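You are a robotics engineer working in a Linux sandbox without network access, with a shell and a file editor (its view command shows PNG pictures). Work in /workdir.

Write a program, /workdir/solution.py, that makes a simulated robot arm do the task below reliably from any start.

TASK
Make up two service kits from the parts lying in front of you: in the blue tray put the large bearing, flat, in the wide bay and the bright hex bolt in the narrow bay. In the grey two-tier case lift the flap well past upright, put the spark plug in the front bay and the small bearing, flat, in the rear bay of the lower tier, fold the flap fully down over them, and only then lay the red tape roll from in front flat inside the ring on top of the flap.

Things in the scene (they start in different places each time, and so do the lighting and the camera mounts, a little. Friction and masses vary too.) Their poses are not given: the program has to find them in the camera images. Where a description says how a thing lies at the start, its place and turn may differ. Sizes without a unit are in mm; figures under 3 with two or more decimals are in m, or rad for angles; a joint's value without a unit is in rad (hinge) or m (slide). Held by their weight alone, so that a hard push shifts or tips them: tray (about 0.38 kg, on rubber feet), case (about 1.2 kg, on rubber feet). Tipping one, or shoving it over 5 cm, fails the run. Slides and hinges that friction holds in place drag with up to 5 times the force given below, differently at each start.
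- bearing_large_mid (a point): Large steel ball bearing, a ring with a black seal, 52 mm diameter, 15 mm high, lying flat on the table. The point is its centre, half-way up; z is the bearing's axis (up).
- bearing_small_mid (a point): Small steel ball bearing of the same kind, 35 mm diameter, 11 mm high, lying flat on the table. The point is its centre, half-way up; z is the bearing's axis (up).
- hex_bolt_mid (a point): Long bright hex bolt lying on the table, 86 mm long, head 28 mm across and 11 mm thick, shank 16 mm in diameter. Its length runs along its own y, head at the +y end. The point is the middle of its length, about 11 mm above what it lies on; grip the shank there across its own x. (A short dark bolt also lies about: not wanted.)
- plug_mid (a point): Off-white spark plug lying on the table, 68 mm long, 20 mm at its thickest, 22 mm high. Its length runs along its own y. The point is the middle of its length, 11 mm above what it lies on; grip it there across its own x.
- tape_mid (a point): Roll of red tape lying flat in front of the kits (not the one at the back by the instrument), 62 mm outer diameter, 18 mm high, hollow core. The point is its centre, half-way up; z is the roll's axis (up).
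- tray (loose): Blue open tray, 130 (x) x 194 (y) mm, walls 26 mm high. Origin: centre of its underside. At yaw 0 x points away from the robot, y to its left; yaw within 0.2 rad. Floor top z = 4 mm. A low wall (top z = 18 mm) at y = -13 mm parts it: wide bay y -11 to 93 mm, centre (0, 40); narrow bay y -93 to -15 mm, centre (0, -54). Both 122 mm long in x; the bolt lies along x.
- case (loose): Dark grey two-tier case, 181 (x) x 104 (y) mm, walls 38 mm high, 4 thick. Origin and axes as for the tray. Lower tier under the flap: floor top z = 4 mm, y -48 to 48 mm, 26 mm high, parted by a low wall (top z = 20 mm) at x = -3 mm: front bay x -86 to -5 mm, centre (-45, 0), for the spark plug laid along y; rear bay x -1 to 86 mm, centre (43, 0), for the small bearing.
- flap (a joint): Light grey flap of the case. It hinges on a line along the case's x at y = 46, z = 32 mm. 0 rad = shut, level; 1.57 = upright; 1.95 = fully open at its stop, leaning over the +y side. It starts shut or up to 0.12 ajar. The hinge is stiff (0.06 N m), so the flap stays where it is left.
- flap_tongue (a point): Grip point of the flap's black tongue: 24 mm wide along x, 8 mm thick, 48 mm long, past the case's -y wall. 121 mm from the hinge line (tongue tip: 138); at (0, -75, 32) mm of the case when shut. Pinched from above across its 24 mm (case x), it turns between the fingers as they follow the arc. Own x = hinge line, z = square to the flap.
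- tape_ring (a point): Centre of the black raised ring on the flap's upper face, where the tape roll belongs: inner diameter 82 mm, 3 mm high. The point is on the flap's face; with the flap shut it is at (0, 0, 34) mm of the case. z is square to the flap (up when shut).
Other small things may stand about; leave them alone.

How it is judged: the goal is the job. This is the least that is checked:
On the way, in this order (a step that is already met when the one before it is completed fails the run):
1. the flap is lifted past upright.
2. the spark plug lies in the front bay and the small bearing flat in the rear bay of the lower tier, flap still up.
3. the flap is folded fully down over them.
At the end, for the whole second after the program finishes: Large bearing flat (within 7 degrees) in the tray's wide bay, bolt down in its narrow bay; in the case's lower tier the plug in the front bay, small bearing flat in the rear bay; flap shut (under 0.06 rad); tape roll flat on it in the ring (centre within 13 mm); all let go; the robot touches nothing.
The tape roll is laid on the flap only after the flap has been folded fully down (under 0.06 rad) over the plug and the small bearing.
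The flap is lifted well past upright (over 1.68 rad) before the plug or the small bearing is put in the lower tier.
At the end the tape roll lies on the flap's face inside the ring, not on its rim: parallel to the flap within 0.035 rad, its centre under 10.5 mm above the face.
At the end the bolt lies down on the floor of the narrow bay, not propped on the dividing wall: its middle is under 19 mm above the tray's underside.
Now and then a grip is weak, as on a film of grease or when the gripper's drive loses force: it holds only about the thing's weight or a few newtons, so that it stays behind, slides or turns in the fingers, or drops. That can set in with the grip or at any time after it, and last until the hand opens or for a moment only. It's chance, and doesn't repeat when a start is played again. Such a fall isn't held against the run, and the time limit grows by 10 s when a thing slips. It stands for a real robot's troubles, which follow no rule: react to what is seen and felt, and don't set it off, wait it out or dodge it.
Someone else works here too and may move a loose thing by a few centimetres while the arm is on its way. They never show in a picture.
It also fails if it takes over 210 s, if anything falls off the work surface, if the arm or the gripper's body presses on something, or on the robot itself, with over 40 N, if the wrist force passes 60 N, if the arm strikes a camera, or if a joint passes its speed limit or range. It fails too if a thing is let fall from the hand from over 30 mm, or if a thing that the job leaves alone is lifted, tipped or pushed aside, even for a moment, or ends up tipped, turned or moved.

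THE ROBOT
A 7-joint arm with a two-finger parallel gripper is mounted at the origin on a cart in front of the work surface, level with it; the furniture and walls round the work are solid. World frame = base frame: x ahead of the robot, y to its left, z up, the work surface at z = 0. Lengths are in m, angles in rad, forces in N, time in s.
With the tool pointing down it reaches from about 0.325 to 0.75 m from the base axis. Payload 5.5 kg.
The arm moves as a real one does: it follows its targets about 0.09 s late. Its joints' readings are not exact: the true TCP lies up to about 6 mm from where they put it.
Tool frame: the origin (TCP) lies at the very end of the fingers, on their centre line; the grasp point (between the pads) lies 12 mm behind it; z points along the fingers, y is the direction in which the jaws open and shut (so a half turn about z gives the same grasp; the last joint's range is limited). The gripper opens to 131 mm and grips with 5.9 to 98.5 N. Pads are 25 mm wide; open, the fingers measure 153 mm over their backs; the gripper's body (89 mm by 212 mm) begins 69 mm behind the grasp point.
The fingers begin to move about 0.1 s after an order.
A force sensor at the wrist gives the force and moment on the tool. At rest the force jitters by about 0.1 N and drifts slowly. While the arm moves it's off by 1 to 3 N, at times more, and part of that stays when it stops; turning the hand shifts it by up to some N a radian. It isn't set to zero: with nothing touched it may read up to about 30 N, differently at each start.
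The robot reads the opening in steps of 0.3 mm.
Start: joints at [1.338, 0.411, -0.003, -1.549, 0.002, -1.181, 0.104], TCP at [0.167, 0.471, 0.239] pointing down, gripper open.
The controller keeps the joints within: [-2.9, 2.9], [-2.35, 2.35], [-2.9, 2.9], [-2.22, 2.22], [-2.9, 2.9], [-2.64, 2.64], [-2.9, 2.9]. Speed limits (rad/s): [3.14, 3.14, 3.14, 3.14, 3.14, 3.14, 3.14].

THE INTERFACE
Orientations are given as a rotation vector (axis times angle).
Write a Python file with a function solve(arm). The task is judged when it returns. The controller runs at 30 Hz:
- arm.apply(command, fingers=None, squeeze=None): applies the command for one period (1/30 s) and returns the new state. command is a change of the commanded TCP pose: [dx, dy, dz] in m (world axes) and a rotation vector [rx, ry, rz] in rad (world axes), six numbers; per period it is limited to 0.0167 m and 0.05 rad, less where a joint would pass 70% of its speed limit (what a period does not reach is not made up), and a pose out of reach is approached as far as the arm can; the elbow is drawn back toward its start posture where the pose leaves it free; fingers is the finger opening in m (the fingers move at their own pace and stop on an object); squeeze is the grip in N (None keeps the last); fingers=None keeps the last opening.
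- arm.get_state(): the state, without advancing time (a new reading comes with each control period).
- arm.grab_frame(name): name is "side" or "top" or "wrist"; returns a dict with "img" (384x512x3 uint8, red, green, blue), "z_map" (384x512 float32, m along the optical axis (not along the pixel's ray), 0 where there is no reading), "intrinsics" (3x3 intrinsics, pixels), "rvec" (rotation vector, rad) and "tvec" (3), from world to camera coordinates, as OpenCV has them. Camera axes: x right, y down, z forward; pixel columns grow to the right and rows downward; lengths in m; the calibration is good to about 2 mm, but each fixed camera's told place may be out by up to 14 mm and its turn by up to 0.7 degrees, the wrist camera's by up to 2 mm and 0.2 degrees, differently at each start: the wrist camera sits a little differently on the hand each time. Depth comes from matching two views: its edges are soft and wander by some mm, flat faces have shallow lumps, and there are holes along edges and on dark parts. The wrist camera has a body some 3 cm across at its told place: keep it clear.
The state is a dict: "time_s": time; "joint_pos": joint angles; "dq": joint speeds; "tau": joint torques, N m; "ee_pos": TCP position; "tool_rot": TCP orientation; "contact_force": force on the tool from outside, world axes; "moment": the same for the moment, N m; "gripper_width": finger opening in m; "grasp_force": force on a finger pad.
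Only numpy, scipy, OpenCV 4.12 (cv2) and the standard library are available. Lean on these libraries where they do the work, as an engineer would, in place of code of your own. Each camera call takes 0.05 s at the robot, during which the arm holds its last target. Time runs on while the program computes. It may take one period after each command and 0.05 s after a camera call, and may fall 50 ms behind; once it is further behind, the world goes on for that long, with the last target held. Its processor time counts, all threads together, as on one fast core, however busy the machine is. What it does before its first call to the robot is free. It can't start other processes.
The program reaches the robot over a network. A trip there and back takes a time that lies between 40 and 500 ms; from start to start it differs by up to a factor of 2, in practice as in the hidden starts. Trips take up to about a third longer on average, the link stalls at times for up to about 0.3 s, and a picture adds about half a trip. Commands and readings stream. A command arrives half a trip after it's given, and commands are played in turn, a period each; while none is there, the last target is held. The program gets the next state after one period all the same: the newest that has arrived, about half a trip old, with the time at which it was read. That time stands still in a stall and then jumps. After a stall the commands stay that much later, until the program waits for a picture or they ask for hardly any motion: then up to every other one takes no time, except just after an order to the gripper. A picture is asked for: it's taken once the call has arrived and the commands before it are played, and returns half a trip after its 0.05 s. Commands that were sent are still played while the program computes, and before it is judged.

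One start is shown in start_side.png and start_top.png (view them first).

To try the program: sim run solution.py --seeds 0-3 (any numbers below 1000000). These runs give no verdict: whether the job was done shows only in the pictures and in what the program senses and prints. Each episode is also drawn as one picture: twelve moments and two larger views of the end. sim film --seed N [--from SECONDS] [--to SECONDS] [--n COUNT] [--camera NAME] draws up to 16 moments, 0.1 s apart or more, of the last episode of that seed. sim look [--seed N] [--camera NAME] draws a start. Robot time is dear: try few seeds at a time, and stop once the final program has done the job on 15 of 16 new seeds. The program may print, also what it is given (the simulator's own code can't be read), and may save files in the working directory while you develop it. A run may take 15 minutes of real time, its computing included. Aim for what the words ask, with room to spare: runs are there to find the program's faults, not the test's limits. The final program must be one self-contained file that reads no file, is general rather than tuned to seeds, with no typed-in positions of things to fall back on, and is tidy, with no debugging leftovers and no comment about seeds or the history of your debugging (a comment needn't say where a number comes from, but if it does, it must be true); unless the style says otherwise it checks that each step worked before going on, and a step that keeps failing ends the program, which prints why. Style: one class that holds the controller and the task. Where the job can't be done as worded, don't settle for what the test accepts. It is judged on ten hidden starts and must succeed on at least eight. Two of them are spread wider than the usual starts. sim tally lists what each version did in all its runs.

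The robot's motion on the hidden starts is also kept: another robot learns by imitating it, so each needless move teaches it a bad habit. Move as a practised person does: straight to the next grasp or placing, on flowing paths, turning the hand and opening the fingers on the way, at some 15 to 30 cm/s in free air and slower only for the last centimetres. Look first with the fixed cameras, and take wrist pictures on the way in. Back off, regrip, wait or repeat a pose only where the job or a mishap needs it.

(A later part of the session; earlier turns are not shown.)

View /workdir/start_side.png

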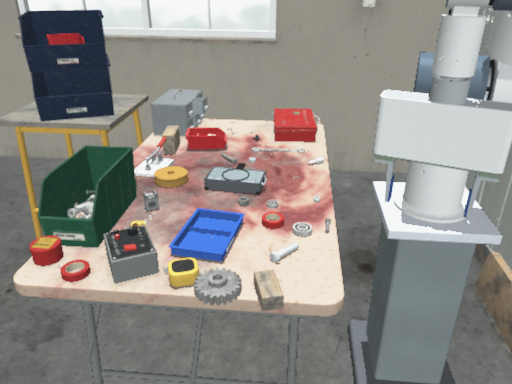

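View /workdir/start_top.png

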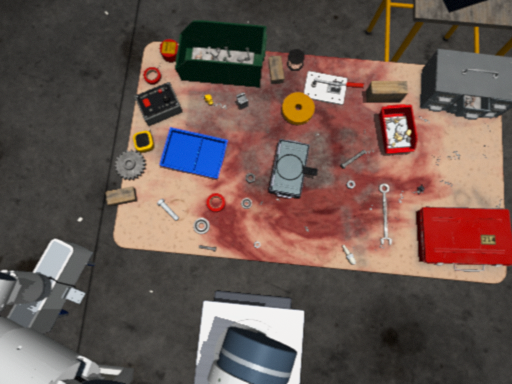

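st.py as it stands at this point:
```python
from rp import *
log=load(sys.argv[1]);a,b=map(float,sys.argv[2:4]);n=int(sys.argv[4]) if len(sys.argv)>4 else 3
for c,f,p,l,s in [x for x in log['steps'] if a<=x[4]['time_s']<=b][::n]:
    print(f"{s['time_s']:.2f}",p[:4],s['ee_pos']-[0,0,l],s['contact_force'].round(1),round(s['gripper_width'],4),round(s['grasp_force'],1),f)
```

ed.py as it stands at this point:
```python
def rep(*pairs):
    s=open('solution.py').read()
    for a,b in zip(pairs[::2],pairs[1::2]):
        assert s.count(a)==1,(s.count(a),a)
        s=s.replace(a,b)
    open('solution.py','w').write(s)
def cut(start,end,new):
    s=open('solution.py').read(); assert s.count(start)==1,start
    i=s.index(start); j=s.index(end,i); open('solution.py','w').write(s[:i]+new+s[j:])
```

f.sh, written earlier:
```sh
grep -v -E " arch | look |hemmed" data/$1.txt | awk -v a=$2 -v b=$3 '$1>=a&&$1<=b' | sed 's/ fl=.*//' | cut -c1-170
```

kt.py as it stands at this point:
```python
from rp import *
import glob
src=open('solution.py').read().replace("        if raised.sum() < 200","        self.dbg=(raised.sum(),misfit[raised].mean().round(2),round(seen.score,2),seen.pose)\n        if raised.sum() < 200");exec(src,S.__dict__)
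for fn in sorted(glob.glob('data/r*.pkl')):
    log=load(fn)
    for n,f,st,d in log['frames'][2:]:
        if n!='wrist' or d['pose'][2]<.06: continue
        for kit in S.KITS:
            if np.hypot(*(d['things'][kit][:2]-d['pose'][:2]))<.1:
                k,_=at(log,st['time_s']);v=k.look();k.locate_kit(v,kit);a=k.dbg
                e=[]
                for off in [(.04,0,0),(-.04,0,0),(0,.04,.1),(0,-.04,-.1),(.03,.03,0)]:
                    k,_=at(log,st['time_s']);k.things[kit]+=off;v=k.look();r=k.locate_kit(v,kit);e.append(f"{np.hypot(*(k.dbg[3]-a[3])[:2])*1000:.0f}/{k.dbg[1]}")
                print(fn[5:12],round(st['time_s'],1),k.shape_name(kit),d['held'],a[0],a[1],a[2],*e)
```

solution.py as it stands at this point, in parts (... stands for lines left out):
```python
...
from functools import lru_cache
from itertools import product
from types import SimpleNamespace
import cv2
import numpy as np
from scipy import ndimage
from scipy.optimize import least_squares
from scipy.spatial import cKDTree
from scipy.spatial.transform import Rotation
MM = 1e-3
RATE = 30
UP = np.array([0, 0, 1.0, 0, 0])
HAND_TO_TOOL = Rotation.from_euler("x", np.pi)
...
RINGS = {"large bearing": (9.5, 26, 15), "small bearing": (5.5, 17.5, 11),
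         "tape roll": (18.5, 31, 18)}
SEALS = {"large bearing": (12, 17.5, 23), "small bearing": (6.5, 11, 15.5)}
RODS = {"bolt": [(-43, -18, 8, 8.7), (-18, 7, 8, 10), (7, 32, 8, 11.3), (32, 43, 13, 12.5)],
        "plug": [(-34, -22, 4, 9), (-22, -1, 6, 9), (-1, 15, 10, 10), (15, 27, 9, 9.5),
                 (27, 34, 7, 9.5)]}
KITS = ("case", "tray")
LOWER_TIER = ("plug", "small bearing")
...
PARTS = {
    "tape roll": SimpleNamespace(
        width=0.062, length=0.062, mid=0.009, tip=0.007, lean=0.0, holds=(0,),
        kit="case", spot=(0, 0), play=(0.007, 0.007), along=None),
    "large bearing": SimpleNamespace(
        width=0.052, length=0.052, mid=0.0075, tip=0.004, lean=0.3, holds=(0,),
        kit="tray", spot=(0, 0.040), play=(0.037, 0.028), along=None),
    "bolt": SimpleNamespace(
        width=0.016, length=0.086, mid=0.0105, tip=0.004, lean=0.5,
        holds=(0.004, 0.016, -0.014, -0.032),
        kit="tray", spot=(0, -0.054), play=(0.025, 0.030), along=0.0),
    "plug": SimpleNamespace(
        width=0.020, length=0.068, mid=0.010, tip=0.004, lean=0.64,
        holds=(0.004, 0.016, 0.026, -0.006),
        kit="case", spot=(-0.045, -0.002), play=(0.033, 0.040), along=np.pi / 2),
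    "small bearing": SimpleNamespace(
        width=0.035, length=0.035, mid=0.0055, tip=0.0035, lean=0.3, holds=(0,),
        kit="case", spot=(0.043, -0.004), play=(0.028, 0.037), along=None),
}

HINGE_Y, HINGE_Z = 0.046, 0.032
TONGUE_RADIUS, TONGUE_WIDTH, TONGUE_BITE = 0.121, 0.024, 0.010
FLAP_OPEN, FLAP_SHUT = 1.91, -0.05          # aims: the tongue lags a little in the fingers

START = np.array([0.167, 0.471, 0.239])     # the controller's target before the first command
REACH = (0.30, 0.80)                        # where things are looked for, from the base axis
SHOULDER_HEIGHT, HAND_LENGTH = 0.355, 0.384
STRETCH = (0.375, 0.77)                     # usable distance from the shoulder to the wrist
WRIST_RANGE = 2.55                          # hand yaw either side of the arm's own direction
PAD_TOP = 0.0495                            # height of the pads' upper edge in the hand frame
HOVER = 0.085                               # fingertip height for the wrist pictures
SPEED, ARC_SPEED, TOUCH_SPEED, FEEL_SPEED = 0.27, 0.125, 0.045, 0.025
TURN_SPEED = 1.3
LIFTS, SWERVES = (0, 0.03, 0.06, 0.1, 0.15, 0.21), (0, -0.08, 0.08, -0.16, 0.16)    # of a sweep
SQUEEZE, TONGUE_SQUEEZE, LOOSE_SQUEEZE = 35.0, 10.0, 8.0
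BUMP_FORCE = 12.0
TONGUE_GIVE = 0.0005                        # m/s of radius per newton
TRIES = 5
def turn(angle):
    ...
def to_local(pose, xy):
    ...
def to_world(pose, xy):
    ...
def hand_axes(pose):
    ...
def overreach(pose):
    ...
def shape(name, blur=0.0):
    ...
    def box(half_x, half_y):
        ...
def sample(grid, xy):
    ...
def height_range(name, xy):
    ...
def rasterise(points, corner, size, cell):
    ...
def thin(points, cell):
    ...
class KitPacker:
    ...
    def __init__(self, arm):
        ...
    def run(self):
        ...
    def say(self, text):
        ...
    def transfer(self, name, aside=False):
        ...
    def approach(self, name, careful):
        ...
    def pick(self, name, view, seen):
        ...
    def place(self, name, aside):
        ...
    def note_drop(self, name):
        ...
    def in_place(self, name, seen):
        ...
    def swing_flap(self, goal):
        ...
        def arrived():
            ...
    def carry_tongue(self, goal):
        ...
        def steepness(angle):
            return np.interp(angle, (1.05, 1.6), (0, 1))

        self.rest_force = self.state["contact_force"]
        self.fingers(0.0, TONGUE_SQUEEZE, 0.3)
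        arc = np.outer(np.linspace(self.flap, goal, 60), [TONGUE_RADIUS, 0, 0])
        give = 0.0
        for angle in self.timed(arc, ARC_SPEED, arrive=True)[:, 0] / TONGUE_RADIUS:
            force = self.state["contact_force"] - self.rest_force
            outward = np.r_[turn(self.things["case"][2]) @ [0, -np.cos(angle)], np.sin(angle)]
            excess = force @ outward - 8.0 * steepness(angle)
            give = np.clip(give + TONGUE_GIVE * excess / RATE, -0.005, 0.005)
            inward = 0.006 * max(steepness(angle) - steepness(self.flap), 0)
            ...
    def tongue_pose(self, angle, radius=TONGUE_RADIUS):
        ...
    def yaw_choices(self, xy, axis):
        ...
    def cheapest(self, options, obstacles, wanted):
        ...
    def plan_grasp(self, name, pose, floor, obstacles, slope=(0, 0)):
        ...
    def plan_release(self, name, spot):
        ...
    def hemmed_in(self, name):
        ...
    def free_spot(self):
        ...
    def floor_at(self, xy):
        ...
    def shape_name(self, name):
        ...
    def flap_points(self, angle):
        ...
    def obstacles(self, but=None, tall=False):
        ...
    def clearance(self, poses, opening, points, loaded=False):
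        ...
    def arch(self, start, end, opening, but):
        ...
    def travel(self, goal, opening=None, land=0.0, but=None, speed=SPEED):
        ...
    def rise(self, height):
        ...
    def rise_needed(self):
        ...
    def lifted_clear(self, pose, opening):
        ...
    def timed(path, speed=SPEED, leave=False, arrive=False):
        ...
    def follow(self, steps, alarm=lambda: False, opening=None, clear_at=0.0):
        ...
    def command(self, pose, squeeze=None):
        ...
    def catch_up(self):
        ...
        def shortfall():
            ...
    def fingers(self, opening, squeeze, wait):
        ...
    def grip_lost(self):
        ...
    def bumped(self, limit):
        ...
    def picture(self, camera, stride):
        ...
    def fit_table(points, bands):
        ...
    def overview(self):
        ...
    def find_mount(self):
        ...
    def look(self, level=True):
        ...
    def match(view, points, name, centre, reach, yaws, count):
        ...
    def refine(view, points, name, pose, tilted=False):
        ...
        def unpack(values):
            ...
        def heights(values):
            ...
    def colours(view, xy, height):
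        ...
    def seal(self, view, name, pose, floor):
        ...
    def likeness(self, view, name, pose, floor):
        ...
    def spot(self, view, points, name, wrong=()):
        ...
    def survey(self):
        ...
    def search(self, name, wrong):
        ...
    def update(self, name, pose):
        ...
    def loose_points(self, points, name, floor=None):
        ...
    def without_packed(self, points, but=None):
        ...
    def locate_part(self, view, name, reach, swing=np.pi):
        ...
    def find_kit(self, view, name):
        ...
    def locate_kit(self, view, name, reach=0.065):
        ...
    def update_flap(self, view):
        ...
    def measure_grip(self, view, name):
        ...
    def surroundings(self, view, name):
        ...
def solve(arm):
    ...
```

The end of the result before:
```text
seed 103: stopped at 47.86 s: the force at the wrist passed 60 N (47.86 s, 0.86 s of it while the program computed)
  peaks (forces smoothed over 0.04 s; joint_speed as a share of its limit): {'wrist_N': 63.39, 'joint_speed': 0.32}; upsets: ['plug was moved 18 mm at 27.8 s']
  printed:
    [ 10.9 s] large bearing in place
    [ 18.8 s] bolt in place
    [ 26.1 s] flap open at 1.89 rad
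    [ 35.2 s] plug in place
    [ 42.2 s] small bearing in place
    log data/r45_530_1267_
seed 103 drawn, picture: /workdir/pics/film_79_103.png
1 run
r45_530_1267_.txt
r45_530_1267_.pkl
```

```bash
cd /workdir && sh f.sh r45_530_1267_ 18 48; python3 st.py data/r45_530_1267_ 44.8 48 2; echo; python3 st.py data/r45_530_1267_ 22.5 26.2 3
```

```text
 18.79 refine ['bolt'] -> {pose=[0.6905, 0.051, 3.1083] lift=0.001 slope=[-0.0108, 0.0] score=0.972}
 18.79 locate_part ['bolt'] -> {pose=[0.6905, 0.051, 3.1083] lift=0.001 slope=[-0.0108, 0.0] score=0.972 floor=0.004}
 18.79 say ['bolt in place'] -> None
 18.79 plan_grasp ['plug'] -> ([0.3953, 0.337, 0.004, -1.6023, 0.0], 0.042, 1.000)
 18.79 plan_grasp ['small bearing'] -> ([0.4051, -0.1783, 0.0035, -0.0298, 0.0], 0.057, 0.069)
 21.68 refine ['case'] -> {pose=[0.6053, -0.1487, -0.1924] lift=0.000 slope=[0.0, 0.0] score=0.931}
 21.68 locate_kit ['case'] -> True
 21.68 update_flap [] -> True
 26.05 refine ['open case'] -> {pose=[0.6092, -0.1459, -0.1979] lift=0.000 slope=[0.0, 0.0] score=0.740}
 26.05 locate_kit ['case'] -> True
 26.05 update_flap [] -> True
 26.05 say ['flap open at 1.89 rad'] -> None
 26.05 plan_grasp ['plug'] -> ([0.3955, 0.3393, 0.004, -1.6023, 0.0], 0.042, 0.054)
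 28.98 refine ['plug'] -> {pose=[0.398, 0.3197, 1.5566] lift=0.000 slope=[0.004, 0.0] score=0.984}
 28.98 locate_part ['plug'] -> {pose=[0.398, 0.3197, 1.5566] lift=0.000 slope=[0.004, 0.0] score=0.984 floor=0.000}
 28.98 plan_grasp ['plug'] -> ([0.3981, 0.3237, 0.004, -1.5849, 0.0], 0.042, 1.000)
 28.98 plan_grasp ['plug'] -> ([0.3981, 0.3237, 0.0044, -1.5849, 0.0], 0.042, 0.071)
 30.39 plan_release ['plug'] -> [0.5655, -0.1351, 0.0099, -1.7687, 0.0]
 33.52 measure_grip ['plug'] -> {centre=[0.0021, 0.0, 0.0061] pitch=0.000 turned=3.142}
 33.52 refine ['open case'] -> {pose=[0.6094, -0.1447, -0.19] lift=0.000 slope=[0.0, 0.0] score=0.720}
 33.52 locate_kit ['case'] -> True
 33.52 plan_release ['plug'] -> [0.5652, -0.1362, 0.0094, -1.7608, 0.0]
 35.23 refine ['plug'] -> {pose=[0.5654, -0.1381, 1.3841] lift=0.001 slope=[-0.0057, 0.0] score=0.986}
 35.23 locate_part ['plug'] -> {pose=[0.5654, -0.1381, 1.3841] lift=0.001 slope=[-0.0057, 0.0] score=0.986 floor=0.004}
 35.23 say ['plug in place'] -> None
 35.23 plan_grasp ['small bearing'] -> ([0.4053, -0.1759, 0.0035, -1.7608, 0.0], 0.057, 0.078)
 36.98 refine ['small bearing'] -> {pose=[0.4105, -0.1744, 0.0] lift=-0.000 slope=[-0.005, 0.0018] score=0.948}
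 36.98 locate_part ['small bearing'] -> {pose=[0.4105, -0.1744, 0.0] lift=-0.000 slope=[-0.005, 0.0018] score=0.948 floor=0.000}
 36.98 plan_grasp ['small bearing'] -> ([0.4105, -0.1744, 0.0035, -1.7608, 0.0], 0.057, 0.075)
 36.98 plan_grasp ['small bearing'] -> ([0.4105, -0.1744, 0.0035, -1.7608, 0.0], 0.057, 0.026)
 38.38 plan_release ['small bearing'] -> [0.6509, -0.1568, 0.009, -1.7608, 0.0]
 40.50 measure_grip ['small bearing'] -> {centre=[0.0007, 0.0, 0.0016] pitch=0.000 turned=0.000}
 40.50 refine ['open case'] -> {pose=[0.6084, -0.1453, -0.2003] lift=0.000 slope=[0.0, 0.0] score=0.605}
 40.50 locate_kit ['case'] -> True
 40.50 plan_release ['small bearing'] -> [0.6499, -0.1571, 0.0094, -1.7608, 0.0]
 42.21 refine ['small bearing'] -> {pose=[0.6502, -0.1582, 0.0] lift=0.000 slope=[0.0122, -0.0217] score=0.946}
 42.21 locate_part ['small bearing'] -> {pose=[0.6502, -0.1582, 0.0] lift=0.000 slope=[0.0122, -0.0217] score=0.946 floor=0.004}
 42.21 say ['small bearing in place'] -> None
 44.07 refine ['open case'] -> {pose=[0.61, -0.1454, -0.1942] lift=0.000 slope=[0.0, 0.0] score=0.683}
 44.07 locate_kit ['case'] -> True
 44.07 update_flap [] -> True
44.83 [ 0.6261 -0.0634  0.1426 -1.765 ] [ 0.6286 -0.0583  0.1762] [1.8 0.8 6.6] 0.048 0.0 0.048
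44.88 [ 0.6261 -0.0634  0.1395 -1.765 ] [ 0.6282 -0.0587  0.1665] [1.3 0.1 7.4] 0.048 0.0 0.048
44.92 [ 0.6261 -0.0634  0.1379 -1.765 ] [ 0.6281 -0.0589  0.1617] [2.2 0.7 7. ] 0.048 0.0 0.048
45.02 [ 0.6261 -0.0634  0.1372 -1.765 ] [ 0.6278 -0.0598  0.1499] [0.8 1.2 7.2] 0.048 0.0 0.048
45.07 [ 0.6261 -0.0634  0.137  -1.765 ] [ 0.6275 -0.0605  0.1463] [1.1 0.6 7. ] 0.048 0.0 0.048
45.13 [ 0.6261 -0.0634  0.137  -1.765 ] [ 0.627  -0.0613  0.1419] [0.7 0.8 7.3] 0.048 0.0 0.0
45.23 [ 0.6261 -0.0634  0.137  -1.765 ] [ 0.6267 -0.0618  0.1383] [ 0.8 -0.2  7.6] 0.048 0.0 0.0
45.29 [ 0.6261 -0.0634  0.137  -1.765 ] [ 0.6266 -0.062   0.1373] [1.  0.1 7.6] 0.048 0.0 0.0
45.35 [ 0.6261 -0.0634  0.137  -1.765 ] [ 0.6267 -0.0621  0.1371] [0.9 0.1 7.6] 0.048 0.0 0.0
45.42 [ 0.6261 -0.0634  0.137  -1.765 ] [ 0.6267 -0.062   0.137 ] [0.8 0.1 7.9] 0.0463 0.0 0.0
45.48 [ 0.6261 -0.0637  0.1368 -1.765 ] [ 0.6266 -0.0621  0.1369] [0.9 0.3 7.9] 0.0369 0.0 0.0
45.54 [ 0.6259 -0.0648  0.1369 -1.765 ] [ 0.6257 -0.0619  0.1368] [-6.7  2.5 11.4] 0.0244 2.0 0.0
45.61 [ 0.6253 -0.0676  0.1376 -1.765 ] [ 0.6259 -0.0618  0.1367] [-1.7  2.1 11.7] 0.0238 10.0 0.0
45.67 [ 0.6243 -0.0727  0.1388 -1.765 ] [ 0.6259 -0.0619  0.1368] [-1.6  1.9 10.3] 0.0238 10.0 0.0
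45.74 [ 0.6229 -0.0796  0.1402 -1.765 ] [ 0.626  -0.0619  0.1368] [-1.9  2.8 10.9] 0.0238 10.0 0.0
45.83 [ 0.6214 -0.0875  0.1412 -1.765 ] [ 0.6259 -0.062   0.1367] [-1.9  3.5 13.3] 0.0238 10.0 0.0
45.85 [ 0.6198 -0.0956  0.1417 -1.765 ] [ 0.6259 -0.062   0.1368] [-1.9  4.2 14.1] 0.0238 10.0 0.0
45.92 [ 0.6182 -0.1037  0.1417 -1.765 ] [ 0.6257 -0.0636  0.137 ] [-3.6  7.4 19.5] 0.0238 10.0 0.0
46.02 [ 0.6166 -0.1118  0.1414 -1.765 ] [ 0.6242 -0.071   0.137 ] [-7.1  7.6 23.4] 0.0238 10.0 0.0
46.09 [ 0.615  -0.1199  0.1406 -1.765 ] [ 0.6228 -0.0774  0.1369] [-6.2  7.9 23. ] 0.0238 10.0 0.0
46.14 [ 0.6135 -0.1279  0.1393 -1.765 ] [ 0.6214 -0.0842  0.137 ] [-7.2  5.7 21.3] 0.0238 10.0 0.0
46.22 [ 0.6119 -0.1358  0.1374 -1.765 ] [ 0.6193 -0.0945  0.1373] [-7.2  2.7 19.1] 0.0238 10.0 0.0
46.28 [ 0.6104 -0.1437  0.1349 -1.765 ] [ 0.6173 -0.1033  0.1371] [-4.7  3.4 15.4] 0.0238 10.0 0.0
46.35 [ 0.6089 -0.1513  0.1318 -1.765 ] [ 0.6155 -0.1116  0.1365] [-2.4  1.9  9. ] 0.0241 10.0 0.0
46.42 [ 0.6074 -0.1586  0.128  -1.765 ] [ 0.6139 -0.1192  0.1356] [0.2 3.2 3.8] 0.0241 10.0 0.0
46.49 [ 0.606  -0.1656  0.1236 -1.765 ] [ 0.6124 -0.1282  0.1347] [0.6 2.4 1.4] 0.0241 10.0 0.0
46.56 [ 0.6047 -0.1722  0.1187 -1.765 ] [ 0.6115 -0.1366  0.1347] [0.8 2.8 2.4] 0.0241 10.0 0.0
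46.62 [ 0.6035 -0.1784  0.1133 -1.765 ] [ 0.611  -0.1446  0.1343] [1.1 3.7 2.7] 0.0238 10.0 0.0
46.69 [ 0.6024 -0.1843  0.1074 -1.765 ] [ 0.6103 -0.1529  0.1326] [1.3 3.  3.2] 0.0238 10.0 0.0
46.75 [ 0.6013 -0.1897  0.1012 -1.765 ] [ 0.6089 -0.1602  0.1293] [ 0.6 -2.9 11.1] 0.0238 10.0 0.0
46.78 [ 0.6003 -0.1949  0.0948 -1.765 ] [ 0.6081 -0.1643  0.1274] [ 1.3  0.3 11.1] 0.0238 10.0 0.0
46.84 [ 0.5993 -0.1996  0.088  -1.765 ] [ 0.6065 -0.1718  0.1234] [ 0.5 -3.6 16.4] 0.0238 10.0 0.0
46.96 [ 0.5985 -0.204   0.081  -1.765 ] [ 0.604  -0.184   0.1139] [-0.4 -4.9 18.2] 0.0238 10.0 0.0
47.00 [ 0.5977 -0.2081  0.0737 -1.765 ] [ 0.6032 -0.1877  0.1103] [-1.7 -4.7 17.5] 0.0238 10.0 0.0
47.00 [ 0.597  -0.2116  0.0662 -1.765 ] [ 0.6032 -0.1877  0.1103] [-1.7 -4.7 17.5] 0.0238 10.0 0.0
47.00 [ 0.5964 -0.2146  0.0583 -1.765 ] [ 0.6032 -0.1877  0.1103] [-1.7 -4.7 17.5] 0.0238 10.0 0.0
47.21 [ 0.5959 -0.217   0.0504 -1.765 ] [ 0.6    -0.2037  0.0897] [-0.1 -6.5 14.3] 0.0238 10.0 0.0
47.29 [ 0.5956 -0.2188  0.0425 -1.765 ] [ 0.5989 -0.2081  0.0821] [ 4.4 -6.3 11. ] 0.0238 10.0 0.0
47.36 [ 0.5953 -0.2201  0.0352 -1.765 ] [ 0.5988 -0.2084  0.0811] [ 1.4 -6.1 11.2] 0.0238 10.0 0.0
47.42 [ 0.5952 -0.2208  0.0287 -1.765 ] [ 0.599  -0.2087  0.0797] [-2.7 -4.  14.6] 0.0238 10.0 0.0
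47.48 [ 0.5951 -0.2212  0.0235 -1.765 ] [ 0.5986 -0.2113  0.0739] [-0.8 -3.9 11.7] 0.0238 10.3 0.0
47.54 [ 0.5951 -0.2213  0.0197 -1.765 ] [ 0.5979 -0.2148  0.0656] [-0.6 -3.2 10.6] 0.0238 10.0 0.0
47.62 [ 0.5951 -0.2214  0.0173 -1.765 ] [ 0.5972 -0.2179  0.056 ] [ 0.8 -4.1 10.5] 0.0238 10.0 0.0
47.67 [ 0.595  -0.2215  0.0162 -1.765 ] [ 0.5968 -0.2194  0.0494] [ 3.1 -4.8  9.7] 0.0238 10.0 0.0

22.52 [ 0.591  -0.2222  0.0301 -1.7632] [ 0.5903 -0.2218  0.0595] [2.  0.3 8.3] 0.048 0.0 0.048
22.66 [ 0.591  -0.2222  0.0279 -1.7632] [ 0.5905 -0.2212  0.0414] [ 0.8 -0.3  7.3] 0.048 0.0 0.048
22.75 [ 0.591  -0.2222  0.0275 -1.7632] [ 0.591  -0.222   0.0351] [1.6 0.4 6.9] 0.048 0.0 0.048
22.86 [ 0.591  -0.2222  0.0275 -1.7632] [ 0.591  -0.2221  0.0297] [0.7 0.2 7.1] 0.048 0.0 0.0
22.95 [ 0.591  -0.2222  0.0275 -1.7632] [ 0.591  -0.222   0.0277] [ 0.9 -0.1  7.7] 0.048 0.0 0.0
23.05 [ 0.591  -0.2222  0.0275 -1.7632] [ 0.5909 -0.2221  0.0265] [0.9 0.7 8.1] 0.048 0.0 0.0
23.16 [ 0.591  -0.2222  0.0277 -1.7632] [ 0.5901 -0.2218  0.0251] [1.  0.4 7.6] 0.0428 0.0 0.0
23.25 [ 0.591  -0.2221  0.03   -1.7632] [ 0.5898 -0.2217  0.024 ] [-0.   0.1  7.6] 0.0244 4.7 0.0
23.35 [ 0.5911 -0.2214  0.0371 -1.7632] [ 0.5899 -0.2217  0.0244] [ 1.6 -0.3  6.2] 0.0238 10.0 0.0
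23.39 [ 0.5915 -0.2196  0.0482 -1.7632] [ 0.5899 -0.2217  0.0248] [ 1.3 -0.7  5.5] 0.0238 10.0 0.0
23.56 [ 0.5921 -0.2163  0.0602 -1.7632] [ 0.5901 -0.2215  0.028 ] [-1.6  0.9  4.8] 0.0238 10.0 0.0
23.62 [ 0.593  -0.2118  0.0719 -1.7632] [ 0.5902 -0.2211  0.0324] [-0.3  1.   5.1] 0.0238 10.0 0.0
23.74 [ 0.5941 -0.2061  0.0829 -1.7632] [ 0.5905 -0.2191  0.0449] [2.2 1.7 4.6] 0.0238 10.0 0.0
23.84 [ 0.5954 -0.1993  0.0933 -1.7632] [ 0.5905 -0.2169  0.0575] [1.  3.4 4.5] 0.0238 10.0 0.0
23.94 [ 0.597  -0.1914  0.1029 -1.7632] [ 0.591  -0.2143  0.0699] [0.2 2.2 4.8] 0.0238 10.0 0.0
24.05 [ 0.5987 -0.1827  0.1116 -1.7632] [ 0.5923 -0.2081  0.0821] [-1.8 -0.4  5.3] 0.0238 10.0 0.0
24.16 [ 0.6005 -0.1732  0.1194 -1.7632] [ 0.5941 -0.2003  0.0934] [-1.5 -0.8  6.4] 0.0238 10.0 0.0
24.25 [ 0.6025 -0.163   0.1261 -1.7632] [ 0.596  -0.1927  0.1022] [-2.5 -0.5  5.9] 0.0238 10.0 0.0
24.35 [ 0.6047 -0.1516  0.1308 -1.7632] [ 0.5981 -0.1834  0.1109] [-2.  -0.7  5.7] 0.0238 10.0 0.0
24.44 [ 0.607  -0.14    0.1341 -1.7632] [ 0.6    -0.1743  0.118 ] [-3.3 -0.9  6.1] 0.0238 10.0 0.0
24.53 [ 0.6093 -0.1282  0.136  -1.7632] [ 0.602  -0.1646  0.1243] [-2.8  0.3  5.5] 0.0238 10.0 0.0
24.64 [ 0.6116 -0.1163  0.1365 -1.7632] [ 0.6044 -0.1544  0.1295] [-2.  -0.3  6.7] 0.0238 10.0 0.0
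24.74 [ 0.6139 -0.1047  0.1358 -1.7632] [ 0.6064 -0.1444  0.1333] [-3.6 -1.2 11.4] 0.0238 10.0 0.0
24.86 [ 0.6161 -0.0934  0.1347 -1.7632] [ 0.6092 -0.1306  0.1366] [-5.8 -1.2 16.2] 0.0238 10.0 0.0
24.94 [ 0.6181 -0.0832  0.1333 -1.7632] [ 0.6112 -0.1205  0.1377] [-6.5 -0.6 17.9] 0.0238 10.0 0.0
25.02 [ 0.6197 -0.075   0.1315 -1.7632] [ 0.6137 -0.1103  0.138 ] [-7.1 -0.6 17.4] 0.0238 10.0 0.0
25.16 [ 0.6207 -0.0697  0.13   -1.7632] [ 0.6171 -0.094   0.1371] [-3.7 -0.1  9.3] 0.0238 10.0 0.0
25.25 [ 0.6212 -0.0673  0.1289 -1.7632] [ 0.6203 -0.0842  0.1362] [-0.4 -2.2  2.5] 0.0238 10.0 0.0
25.35 [ 0.6212 -0.0669  0.128  -1.7632] [ 0.6221 -0.0759  0.1354] [ 1.1 -2.1  4.5] 0.0238 10.0 0.0
25.46 [ 0.6212 -0.067   0.1277 -1.7632] [ 0.6233 -0.0696  0.134 ] [-0.2 -0.1 12.9] 0.0238 10.0 0.056
25.53 [ 0.6212 -0.067   0.1277 -1.7632] [ 0.6239 -0.0666  0.1329] [ 0.6  3.  20.5] 0.0238 10.0 0.056
26.16 [ 0.6212 -0.067   0.1277 -1.7632] [ 0.6219 -0.0656  0.1276] [1.  0.6 7.8] 0.0561 0.0 0.056
```

```bash
cd /workdir && cat rp.py; cat > tg.py <<'EOF'
from rp import *
import glob,os,solution as S
from scipy.spatial.transform import Rotation as R
for p in sorted(glob.glob('data/r*.pkl'),key=os.path.getmtime)[-int(sys.argv[1]):]:
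    log=load(p[:-4]); fr=log['frames']; txt=open(p[:-4]+'.txt').read()
    out=[]
    for i,(n,f,st,k) in enumerate(fr):
        if n!='wrist' or k['mount'] is None or 'case' not in k['things']: continue
        x,y=S.to_local(k['things']['case'],k['pose'][:2])
        if abs(x)<0.006 and -0.1<y<-0.06 and k['pose'][2]<0.03:
            d=f['z_map'];v,u=np.nonzero(d>0);A=R.from_rotvec(f['rvec']).as_matrix()
            P=(np.c_[u,v,np.ones(len(u))]@np.linalg.inv(f['intrinsics']).T*d[v,u,None]-f['tvec']-getattr(k['mount'],'shift',0))@A
            L=S.to_local(k['things']['case'],P[:,:2]); z=P[:,2]-k['level']
            m=(abs(L[:,0])<0.008)&(z>0.031)&(z<0.045)&(L[:,1]>-0.13)&(L[:,1]<-0.04)
            if m.sum()>20:
                tip=np.percentile(L[m,1],1); out.append(f"hand y {y*1e3:.1f} tip y {tip*1e3:.1f} case shift {(tip+0.092)*1e3:.1f} grip r {138+(tip-y)*1e3:.1f}")
    print(p[5:-4],out)
EOF
python3 tg.py 40
```

```text
import pickle,numpy as np,cv2,sys,solution as S
np.set_printoptions(suppress=True,precision=4,linewidth=200)
def load(p): return pickle.load(open(p if p.endswith('pkl') else p+'.pkl','rb'))
def at(log,t):
    n,f,st,d=min(log['frames'],key=lambda x:abs(x[2]['time_s']-t))
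    class A:
        get_state=lambda s:st
        grab_frame=lambda s,n:f
    k=S.KitPacker(A())
    for a,b in d.items(): setattr(k,a,pickle.loads(pickle.dumps(b)))
    return k,f
def draw(k,f,v,half=.14):
    c=k.pose[:2];p=S.thin(v.points,.001);ij=((c+half-p[:,:2])/.001).astype(int);n=int(2*half/.001)
    ok=((ij>=0)&(ij<n)).all(1);H=np.full((n,n),-1.);H[tuple(ij[ok].T)]=p[ok,2];H=np.where(H<-.5,cv2.dilate(H,np.ones((2,2))),H)
    im=cv2.applyColorMap(np.clip((H+.002)/.05*255,0,255).astype('u1'),cv2.COLORMAP_TURBO);im[H==-1]=0
    im=cv2.resize(im,(512,512),interpolation=0)
    for name,pose in k.things.items():
        m=S.shape(k.shape_name(name)).solid;cn=cv2.findContours(m.astype('u1'),0,2)[0][0][:,0,::-1]
        q=S.to_world(pose,(cn-len(m)//2)*.001);cv2.polylines(im,[((c+half-q)/2/half*512)[:,::-1].astype('i4')],1,(255,255,255))
    return np.vstack([f['img'][...,::-1],im])
if __name__=='__main__':
    log=load(sys.argv[1]);a=[]
    for t in sys.argv[2:]:
        k,f=at(log,float(t));v=k.look(level=k.pose[2]>.06);a.append(draw(k,f,v))
    cv2.imwrite('o0.png',np.hstack(a))
r52_485_1267_ []
r55_528_1263_ ['hand y -75.7 tip y -95.1 case shift -3.1 grip r 118.7']
r22_509_1293_ ['hand y -73.5 tip y -92.8 case shift -0.8 grip r 118.7']
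r54_515_1294_ ['hand y -77.4 tip y -101.1 case shift -9.1 grip r 114.3']
r55_512_1280_ ['hand y -76.6 tip y -99.7 case shift -7.7 grip r 114.8']
r-5_501_1292_ ['hand y -77.7 tip y -100.4 case shift -8.4 grip r 115.4']
r20_505_1259_ ['hand y -74.8 tip y -94.1 case shift -2.1 grip r 118.7']
r70_517_1247_ ['hand y -75.9 tip y -100.1 case shift -8.1 grip r 113.8']
r19_526_1278_ ['hand y -76.5 tip y -94.1 case shift -2.1 grip r 120.4']
r72_514_1278_ ['hand y -75.9 tip y -99.1 case shift -7.1 grip r 114.8']
r81_502_1291_ ['hand y -77.2 tip y -96.2 case shift -4.2 grip r 119.0', 'hand y -74.9 tip y -92.8 case shift -0.8 grip r 120.1']
r21_514_1257_ []
r32_514_1285_ ['hand y -77.1 tip y -94.4 case shift -2.4 grip r 120.7']
r20_498_1293_ ['hand y -73.0 tip y -95.1 case shift -3.1 grip r 115.9', 'hand y -75.4 tip y -92.4 case shift -0.4 grip r 120.9']
r59_486_1263_ ['hand y -75.0 tip y -92.8 case shift -0.8 grip r 120.2']
r29_515_1272_ ['hand y -75.6 tip y -93.1 case shift -1.1 grip r 120.6']
r48_524_1250_ []
r48_526_1276_ ['hand y -77.8 tip y -100.5 case shift -8.5 grip r 115.3']
r31_514_1253_ ['hand y -77.4 tip y -93.3 case shift -1.3 grip r 122.1']
r63_508_1272_ ['hand y -76.0 tip y -57.9 case shift 34.1 grip r 156.1', 'hand y -75.4 tip y -87.2 case shift 4.8 grip r 126.2']
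r33_543_1291_ ['hand y -74.7 tip y -92.9 case shift -0.9 grip r 119.8']
r23_528_1293_ ['hand y -77.6 tip y -99.4 case shift -7.4 grip r 116.2']
r68_505_1295_ ['hand y -76.5 tip y -99.2 case shift -7.2 grip r 115.3']
r48_503_1289_ ['hand y -79.0 tip y -97.7 case shift -5.7 grip r 119.3']
r63_491_1271_ ['hand y -75.6 tip y -97.1 case shift -5.1 grip r 116.5']
r58_490_1280_ ['hand y -76.5 tip y -95.1 case shift -3.1 grip r 119.4']
r18_501_1277_ ['hand y -75.6 tip y -92.1 case shift -0.1 grip r 121.5']
r28_509_1299_ ['hand y -76.9 tip y -94.7 case shift -2.7 grip r 120.2']
r45_530_1267_ []
```

```bash
cd /workdir && python3 - <<'EOF'
from ed import rep
rep("""TONGUE_RADIUS, TONGUE_WIDTH, TONGUE_BITE = 0.121, 0.024, 0.010
""","""# The tongue is pinched near its tip: it creeps through the pads as it turns, and the fingers
# must still come down outside the case's wall.
TONGUE_RADIUS, TONGUE_WIDTH, TONGUE_BITE = 0.129, 0.024, 0.010
""")
EOF
cat solution.py devtail.py > dev.py && sim run dev.py --seeds 103-105; python3 tg.py 3; python3 st.py data/r45_530_1267_ 45.3 49 4
```

```text
seed 103: ran (59.93 s, 0.85 s of it while the program computed)
  peaks (forces smoothed over 0.04 s; joint_speed as a share of its limit): {'wrist_N': 19.13, 'joint_speed': 0.33}; upsets: ['plug was moved 18 mm at 27.9 s']
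  printed:
    [ 10.9 s] large bearing in place
    [ 18.8 s] bolt in place
    [ 26.1 s] flap open at 1.90 rad
    [ 35.3 s] plug in place
    [ 42.2 s] small bearing in place
    [ 48.6 s] flap shut at 0.01 rad
    [ 57.6 s] tape roll in place
    [ 58.4 s] both kits are made up
    log data/r45_530_1267_
seed 104: ran (58.37 s, 0.85 s of it while the program computed)
  peaks (forces smoothed over 0.04 s; joint_speed as a share of its limit): {'wrist_N': 22.71, 'joint_speed': 0.3}
  printed:
    [  7.4 s] large bearing in place
    [ 16.6 s] bolt in place
    [ 23.9 s] flap open at 1.91 rad
    [ 33.9 s] plug in place
    [ 42.5 s] small bearing in place
    [ 48.4 s] flap shut at 0.01 rad
    [ 56.1 s] tape roll in place
    [ 56.9 s] both kits are made up
    log data/r6_492_1251_
seed 105: ran (55.95 s, 0.8 s of it while the program computed)
  peaks (forces smoothed over 0.04 s; joint_speed as a share of its limit): {'wrist_N': 21.31, 'joint_speed': 0.38}; upsets: ['plug was moved 29 mm at 20.8 s']
  printed:
    [  9.8 s] large bearing in place
    [ 17.5 s] bolt in place
    [ 24.7 s] flap open at 1.94 rad
    [ 31.6 s] plug in place
    [ 39.3 s] small bearing in place
    [ 45.7 s] flap shut at 0.00 rad
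    [ 53.6 s] tape roll in place
    [ 54.4 s] both kits are made up
    log data/r94_513_1275_
seed 103 drawn, picture: /workdir/pics/film_82_103.png
seed 104 drawn, picture: /workdir/pics/film_82_104.png
seed 105 drawn, picture: /workdir/pics/film_82_105.png
3 run
r6_492_1251_ ['hand y -82.9 tip y -92.8 case shift -0.8 grip r 128.1']
r94_513_1275_ ['hand y -85.8 tip y -95.7 case shift -3.7 grip r 128.0']
r45_530_1267_ ['hand y -86.5 tip y -108.6 case shift -16.6 grip r 115.9']
45.32 [ 0.626  -0.06    0.1441 -1.765 ] [ 0.6265 -0.0589  0.1442] [1.  0.2 7.5] 0.048 0.0 0.0
45.45 [ 0.626 -0.06   0.144 -1.765] [ 0.6265 -0.0588  0.1441] [0.9 0.3 7.9] 0.0415 0.0 0.0
45.57 [ 0.6255 -0.0625  0.1444 -1.765 ] [ 0.6258 -0.0587  0.144 ] [-3.6  0.4  8.4] 0.0238 10.0 0.0
45.70 [ 0.6236 -0.0724  0.1469 -1.765 ] [ 0.6258 -0.0586  0.1439] [-1.5  2.  11.5] 0.0238 10.0 0.0
45.83 [ 0.6205 -0.088   0.1493 -1.765 ] [ 0.6258 -0.0586  0.1438] [-1.5  2.7 13. ] 0.0238 10.0 0.0
45.98 [ 0.6173 -0.1042  0.1499 -1.765 ] [ 0.6249 -0.0644  0.1444] [-7.2  7.6 23.7] 0.0238 10.0 0.0
46.10 [ 0.6141 -0.1204  0.149  -1.765 ] [ 0.6224 -0.0759  0.1444] [-5.9  7.7 21.9] 0.0238 10.0 0.0
46.24 [ 0.611  -0.1365  0.1459 -1.765 ] [ 0.6183 -0.0953  0.1453] [-6.7  2.6 17.9] 0.0238 10.0 0.0
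46.38 [ 0.6079 -0.152   0.1406 -1.765 ] [ 0.6146 -0.1123  0.1446] [-2.3  1.8  9.1] 0.0241 10.0 0.0
46.52 [ 0.6051 -0.1666  0.1329 -1.765 ] [ 0.6114 -0.1287  0.143 ] [0.2 3.1 1.1] 0.0241 10.0 0.0
46.65 [ 0.6024 -0.1799  0.1231 -1.765 ] [ 0.6099 -0.145   0.1425] [1.6 3.2 1.5] 0.0238 10.0 0.0
46.77 [ 0.6001 -0.1918  0.1116 -1.765 ] [ 0.6081 -0.1604  0.1385] [2.8 2.8 2.8] 0.0238 10.0 0.0
46.92 [ 0.598  -0.2023  0.0989 -1.765 ] [ 0.6044 -0.178   0.129 ] [-0.9 -3.4 17.9] 0.0238 10.0 0.0
47.00 [ 0.5962 -0.2116  0.0851 -1.765 ] [ 0.6027 -0.1865  0.1223] [-1.5 -4.3 18. ] 0.0238 10.0 0.0
47.00 [ 0.5947 -0.2193  0.0703 -1.765 ] [ 0.6027 -0.1865  0.1223] [-1.5 -4.3 18. ] 0.0238 10.0 0.0
47.32 [ 0.5936 -0.225   0.0545 -1.765 ] [ 0.598  -0.2092  0.0958] [ 4.  -6.8 12.3] 0.0238 10.0 0.0
47.44 [ 0.5929 -0.2285  0.0387 -1.765 ] [ 0.598  -0.2106  0.0927] [-2.1 -3.9 15.3] 0.0238 10.0 0.0
47.58 [ 0.5926 -0.2298  0.0257 -1.765 ] [ 0.5962 -0.219   0.0772] [-0.7 -4.9 11.9] 0.0238 10.0 0.0
47.69 [ 0.5926 -0.2302  0.018  -1.765 ] [ 0.5951 -0.2245  0.0627] [ 3.2 -4.9 10.6] 0.0238 10.0 0.0
47.80 [ 0.5925 -0.2304  0.0155 -1.765 ] [ 0.5944 -0.2277  0.0492] [ 3.9 -4.8  9.4] 0.0238 10.0 0.0
47.96 [ 0.5925 -0.2307  0.0154 -1.765 ] [ 0.594  -0.2299  0.031 ] [ 4.4 -4.2  8.8] 0.0238 10.0 0.056
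48.12 [ 0.5925 -0.2307  0.0154 -1.765 ] [ 0.5938 -0.23    0.0202] [ 1.3  1.5 25. ] 0.0238 10.0 0.056
48.70 [ 0.5925 -0.2307  0.0158 -1.765 ] [ 0.5919 -0.2297  0.014 ] [1.  0.3 7.8] 0.0558 0.0 0.056
48.87 [ 0.5925 -0.2307  0.0221 -1.765 ] [ 0.5919 -0.23    0.014 ] [1.  0.3 7.6] 0.0561 0.0 0.056
48.97 [ 0.5921 -0.229   0.0412 -1.765 ] [ 0.5918 -0.2301  0.014 ] [0.8 0.2 7.4] 0.0561 0.0 0.056
```

```bash
cd /workdir && cat > tf.py <<'EOF'
from rp import *
import glob,os
angs=np.arange(1.85,0.1,-0.15)
print(' '*16,' '.join(f'{a:9.2f}' for a in angs))
for p in sorted(glob.glob('data/r*.pkl'),key=os.path.getmtime)[-int(sys.argv[1]):]:
    log=load(p[:-4]); st=log['steps']
    fr=[x for x in log['frames'] if x[0]=='wrist' and x[3]['flap']<0.4 and 'small bearing' in x[3]['packed']]
    if not fr: continue
    t1=fr[0][2]['time_s']; case=fr[0][3]['things']['case']
    seg=[x for x in st if t1-4.5<x[4]['time_s']<t1]
    g=[i for i,x in enumerate(seg) if x[4]['grasp_force']>5]
    if not g: continue
    f0=seg[max(g[0]-6,0)][4]['contact_force']; rows=[]
    for c,f,pz,l,s in seg[g[0]:g[-1]]:
        y=S.to_local(case,s['ee_pos'][:2])[1]; up=s['ee_pos'][2]-l+.01-.032; a=np.arctan2(up,.046-y)
        o=np.r_[S.turn(case[2])@[0,-np.cos(a)],np.sin(a)]
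        rows.append((a,(s['contact_force']-f0)@o,np.hypot(up,.046-y)*1e3))
    rows=np.array(rows); rows=rows[np.argsort(rows[:,0])]
    print(f'{p[5:-4]:16s}',' '.join(f'{np.interp(a,rows[:,0],rows[:,1]):4.0f}/{np.interp(a,rows[:,0],rows[:,2]):4.0f}' for a in angs))
EOF
python3 tf.py 30
```

```text
                      1.85      1.70      1.55      1.40      1.25      1.10      0.95      0.80      0.65      0.50      0.35      0.20
r55_528_1263_       0/ 117    0/ 117   -3/ 117   -5/ 117   -4/ 117   -4/ 117   -9/ 119   -6/ 120   -2/ 121    1/ 122    4/ 122    7/ 122
r22_509_1293_       0/ 120   -1/ 120   -0/ 120   -0/ 119   -0/ 119   -1/ 119    2/ 119    2/ 119    2/ 119    3/ 120    3/ 120    2/ 120
r54_515_1294_       0/ 118   -4/ 117   -8/ 116  -13/ 116  -19/ 117  -12/ 120   -6/ 122    1/ 123    7/ 124    9/ 124   10/ 125   12/ 125
r55_512_1280_      15/ 117   10/ 116    6/ 115    3/ 116   -5/ 116   -2/ 119    1/ 121    3/ 123    2/ 124    3/ 125    6/ 125    4/ 125
r-5_501_1292_      20/ 120   14/ 116   10/ 115   -3/ 116   -5/ 119   -5/ 121    5/ 122    7/ 123   10/ 124    9/ 125    9/ 126    8/ 126
r20_505_1259_      14/ 120    2/ 119   -3/ 119   -3/ 120   -1/ 120    3/ 121    3/ 121    4/ 121    4/ 122    2/ 123    2/ 123    2/ 124
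r70_517_1247_      18/ 118   14/ 116    5/ 115   -6/ 116   -5/ 119   -0/ 120    5/ 122    6/ 123    6/ 123    5/ 123    6/ 123    4/ 123
r19_526_1278_      16/ 118    7/ 116    4/ 116    2/ 116    2/ 117    3/ 117    2/ 118    2/ 118   -2/ 120   -0/ 122    2/ 123    5/ 124
r72_514_1278_      14/ 117   10/ 116    7/ 115    6/ 115    4/ 116   -5/ 117   -2/ 120   -3/ 122    3/ 124    7/ 125    7/ 125    7/ 125
r81_502_1291_      15/ 117    7/ 116   -4/ 117   -2/ 121   -3/ 122    7/ 122   11/ 124   10/ 125    6/ 125    1/ 122    4/ 124    8/ 126
r32_514_1285_       3/ 121    3/ 121    3/ 121    3/ 121    3/ 121    8/ 120    6/ 120    3/ 120   -1/ 120   -3/ 122   -2/ 123   -1/ 124
r20_498_1293_      20/ 119   16/ 116   14/ 115   11/ 115    9/ 115    4/ 115   -4/ 116   -3/ 121    0/ 123    3/ 124    1/ 123   -1/ 122
r59_486_1263_      13/ 120   10/ 119    6/ 119    6/ 118    2/ 118   -0/ 119   -2/ 119   -3/ 120   -1/ 121   -0/ 122    1/ 122    1/ 123
r29_515_1272_      10/ 120    8/ 119    6/ 119    5/ 119    2/ 119    1/ 119    1/ 120    0/ 120    1/ 121    2/ 121    2/ 122    2/ 122
r31_514_1253_       3/ 121    3/ 121    3/ 121    3/ 121   15/ 120   12/ 120    6/ 119    1/ 120   -3/ 121   -1/ 122   -2/ 123    2/ 125
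r63_508_1272_      16/ 119   12/ 117    9/ 116    6/ 116    4/ 117    2/ 117    2/ 118   -2/ 119   -4/ 121    1/ 124   -0/ 124   -0/ 123
r33_543_1291_      16/ 120   14/ 118    3/ 117   -4/ 118   -4/ 119   -3/ 119   -1/ 120    1/ 121    2/ 122    3/ 122    4/ 123    6/ 122
r23_528_1293_      18/ 119   15/ 117   12/ 116   10/ 116    8/ 116    5/ 116    0/ 119    4/ 123    3/ 124    4/ 125    6/ 125    7/ 125
r68_505_1295_      14/ 121   14/ 117    9/ 116   -4/ 117   -4/ 119    2/ 120    6/ 121    5/ 122    5/ 123    4/ 124    4/ 124    4/ 125
r48_503_1289_      19/ 119   15/ 116   13/ 116    7/ 116    5/ 117    4/ 118   -1/ 119   -5/ 122    0/ 126    5/ 127    8/ 128   10/ 128
r63_491_1271_      15/ 118   12/ 116    8/ 116    6/ 116    2/ 116   -5/ 117   -4/ 120   -3/ 121   -1/ 124    4/ 125    5/ 125    7/ 126
r58_490_1280_      17/ 117   12/ 116    8/ 116    5/ 116    4/ 116    2/ 117    1/ 117   -2/ 119   -1/ 122    1/ 123    5/ 124    6/ 124
r18_501_1277_      10/ 121    9/ 119    5/ 119    5/ 119    1/ 119    2/ 119    2/ 120    1/ 120    2/ 121    3/ 121    2/ 122    2/ 122
r28_509_1299_      14/ 118    9/ 117    6/ 117    5/ 117    3/ 117    4/ 118    4/ 118    1/ 119   -4/ 120    0/ 123    3/ 124    6/ 124
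r6_492_1251_       12/ 128    5/ 128    2/ 127    2/ 127    1/ 128    0/ 128    2/ 128    2/ 129    2/ 129    2/ 129    2/ 129    1/ 130
r94_513_1275_      17/ 126   13/ 125   10/ 124    6/ 124    4/ 125   -1/ 125   -2/ 126   -3/ 128   -2/ 131    2/ 132    5/ 133    7/ 133
r45_530_1267_      17/ 127   13/ 124    7/ 123   -5/ 123   -5/ 127   -6/ 131   10/ 133   11/ 133   10/ 133    6/ 132    5/ 132    5/ 132
```

```bash
cd /workdir && python3 - <<'EOF'
from ed import rep
rep("""inward = 0.006 * max(steepness(angle) - steepness(self.flap), 0)""","""inward = 0.006 * abs(steepness(angle) - steepness(self.flap))""",
"""give = np.clip(give + TONGUE_GIVE * excess / RATE, -0.005, 0.005)""",
"""give += TONGUE_GIVE * excess / RATE
            give = np.clip(give, -0.003, 0.005 * (1 - steepness(angle)))""")
EOF
cat solution.py devtail.py > dev.py && sim run dev.py --seeds 103,105,106 | grep -v "in place"; python3 tg.py 3; python3 tf.py 3
```

```text
seed 103: ran (60.18 s, 0.91 s of it while the program computed)
  peaks (forces smoothed over 0.04 s; joint_speed as a share of its limit): {'wrist_N': 19.09, 'joint_speed': 0.33}; upsets: ['plug was moved 18 mm at 27.9 s']
  printed:
    [ 26.2 s] flap open at 1.90 rad
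    [ 48.9 s] flap shut at 0.01 rad
    [ 58.6 s] both kits are made up
    log data/r45_530_1267_
seed 105: ran (56.04 s, 0.94 s of it while the program computed)
  peaks (forces smoothed over 0.04 s; joint_speed as a share of its limit): {'wrist_N': 21.28, 'joint_speed': 0.38}; upsets: ['plug was moved 29 mm at 20.9 s']
  printed:
    [ 24.8 s] flap open at 1.94 rad
    [ 45.7 s] flap shut at -0.00 rad
    [ 54.5 s] both kits are made up
    log data/r94_513_1275_
seed 106: ran (57.95 s, 0.9 s of it while the program computed)
  peaks (forces smoothed over 0.04 s; joint_speed as a share of its limit): {'wrist_N': 19.89, 'joint_speed': 0.36}
  printed:
    [ 23.4 s] flap open at 1.90 rad
    [ 34.8 s] the small bearing slipped from the fingers
    [ 48.2 s] flap shut at 0.01 rad
    [ 56.4 s] both kits are made up
    log data/r10_520_1248_
seed 103 drawn, picture: /workdir/pics/film_85_103.png
seed 105 drawn, picture: /workdir/pics/film_85_105.png
seed 106 drawn, picture: /workdir/pics/film_85_106.png
3 run
r94_513_1275_ ['hand y -81.5 tip y -94.5 case shift -2.5 grip r 125.0']
r45_530_1267_ ['hand y -79.9 tip y -96.2 case shift -4.2 grip r 121.6']
r10_520_1248_ ['hand y -80.0 tip y -92.9 case shift -0.9 grip r 125.1']
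                      1.85      1.70      1.55      1.40      1.25      1.10      0.95      0.80      0.65      0.50      0.35      0.20
r94_513_1275_      15/ 126   13/ 125   13/ 124   13/ 124   14/ 123   13/ 123    8/ 123    1/ 123   -2/ 125   -3/ 127   -1/ 128    4/ 129
r45_530_1267_      17/ 127   13/ 124   11/ 123    1/ 123   -4/ 124    3/ 125    7/ 125   10/ 125    8/ 125    6/ 125    4/ 125    4/ 125
r10_520_1248_      18/ 127   12/ 124   13/ 123   12/ 122    6/ 122    3/ 123    4/ 123    5/ 123    5/ 123    5/ 124    5/ 123    3/ 123
```

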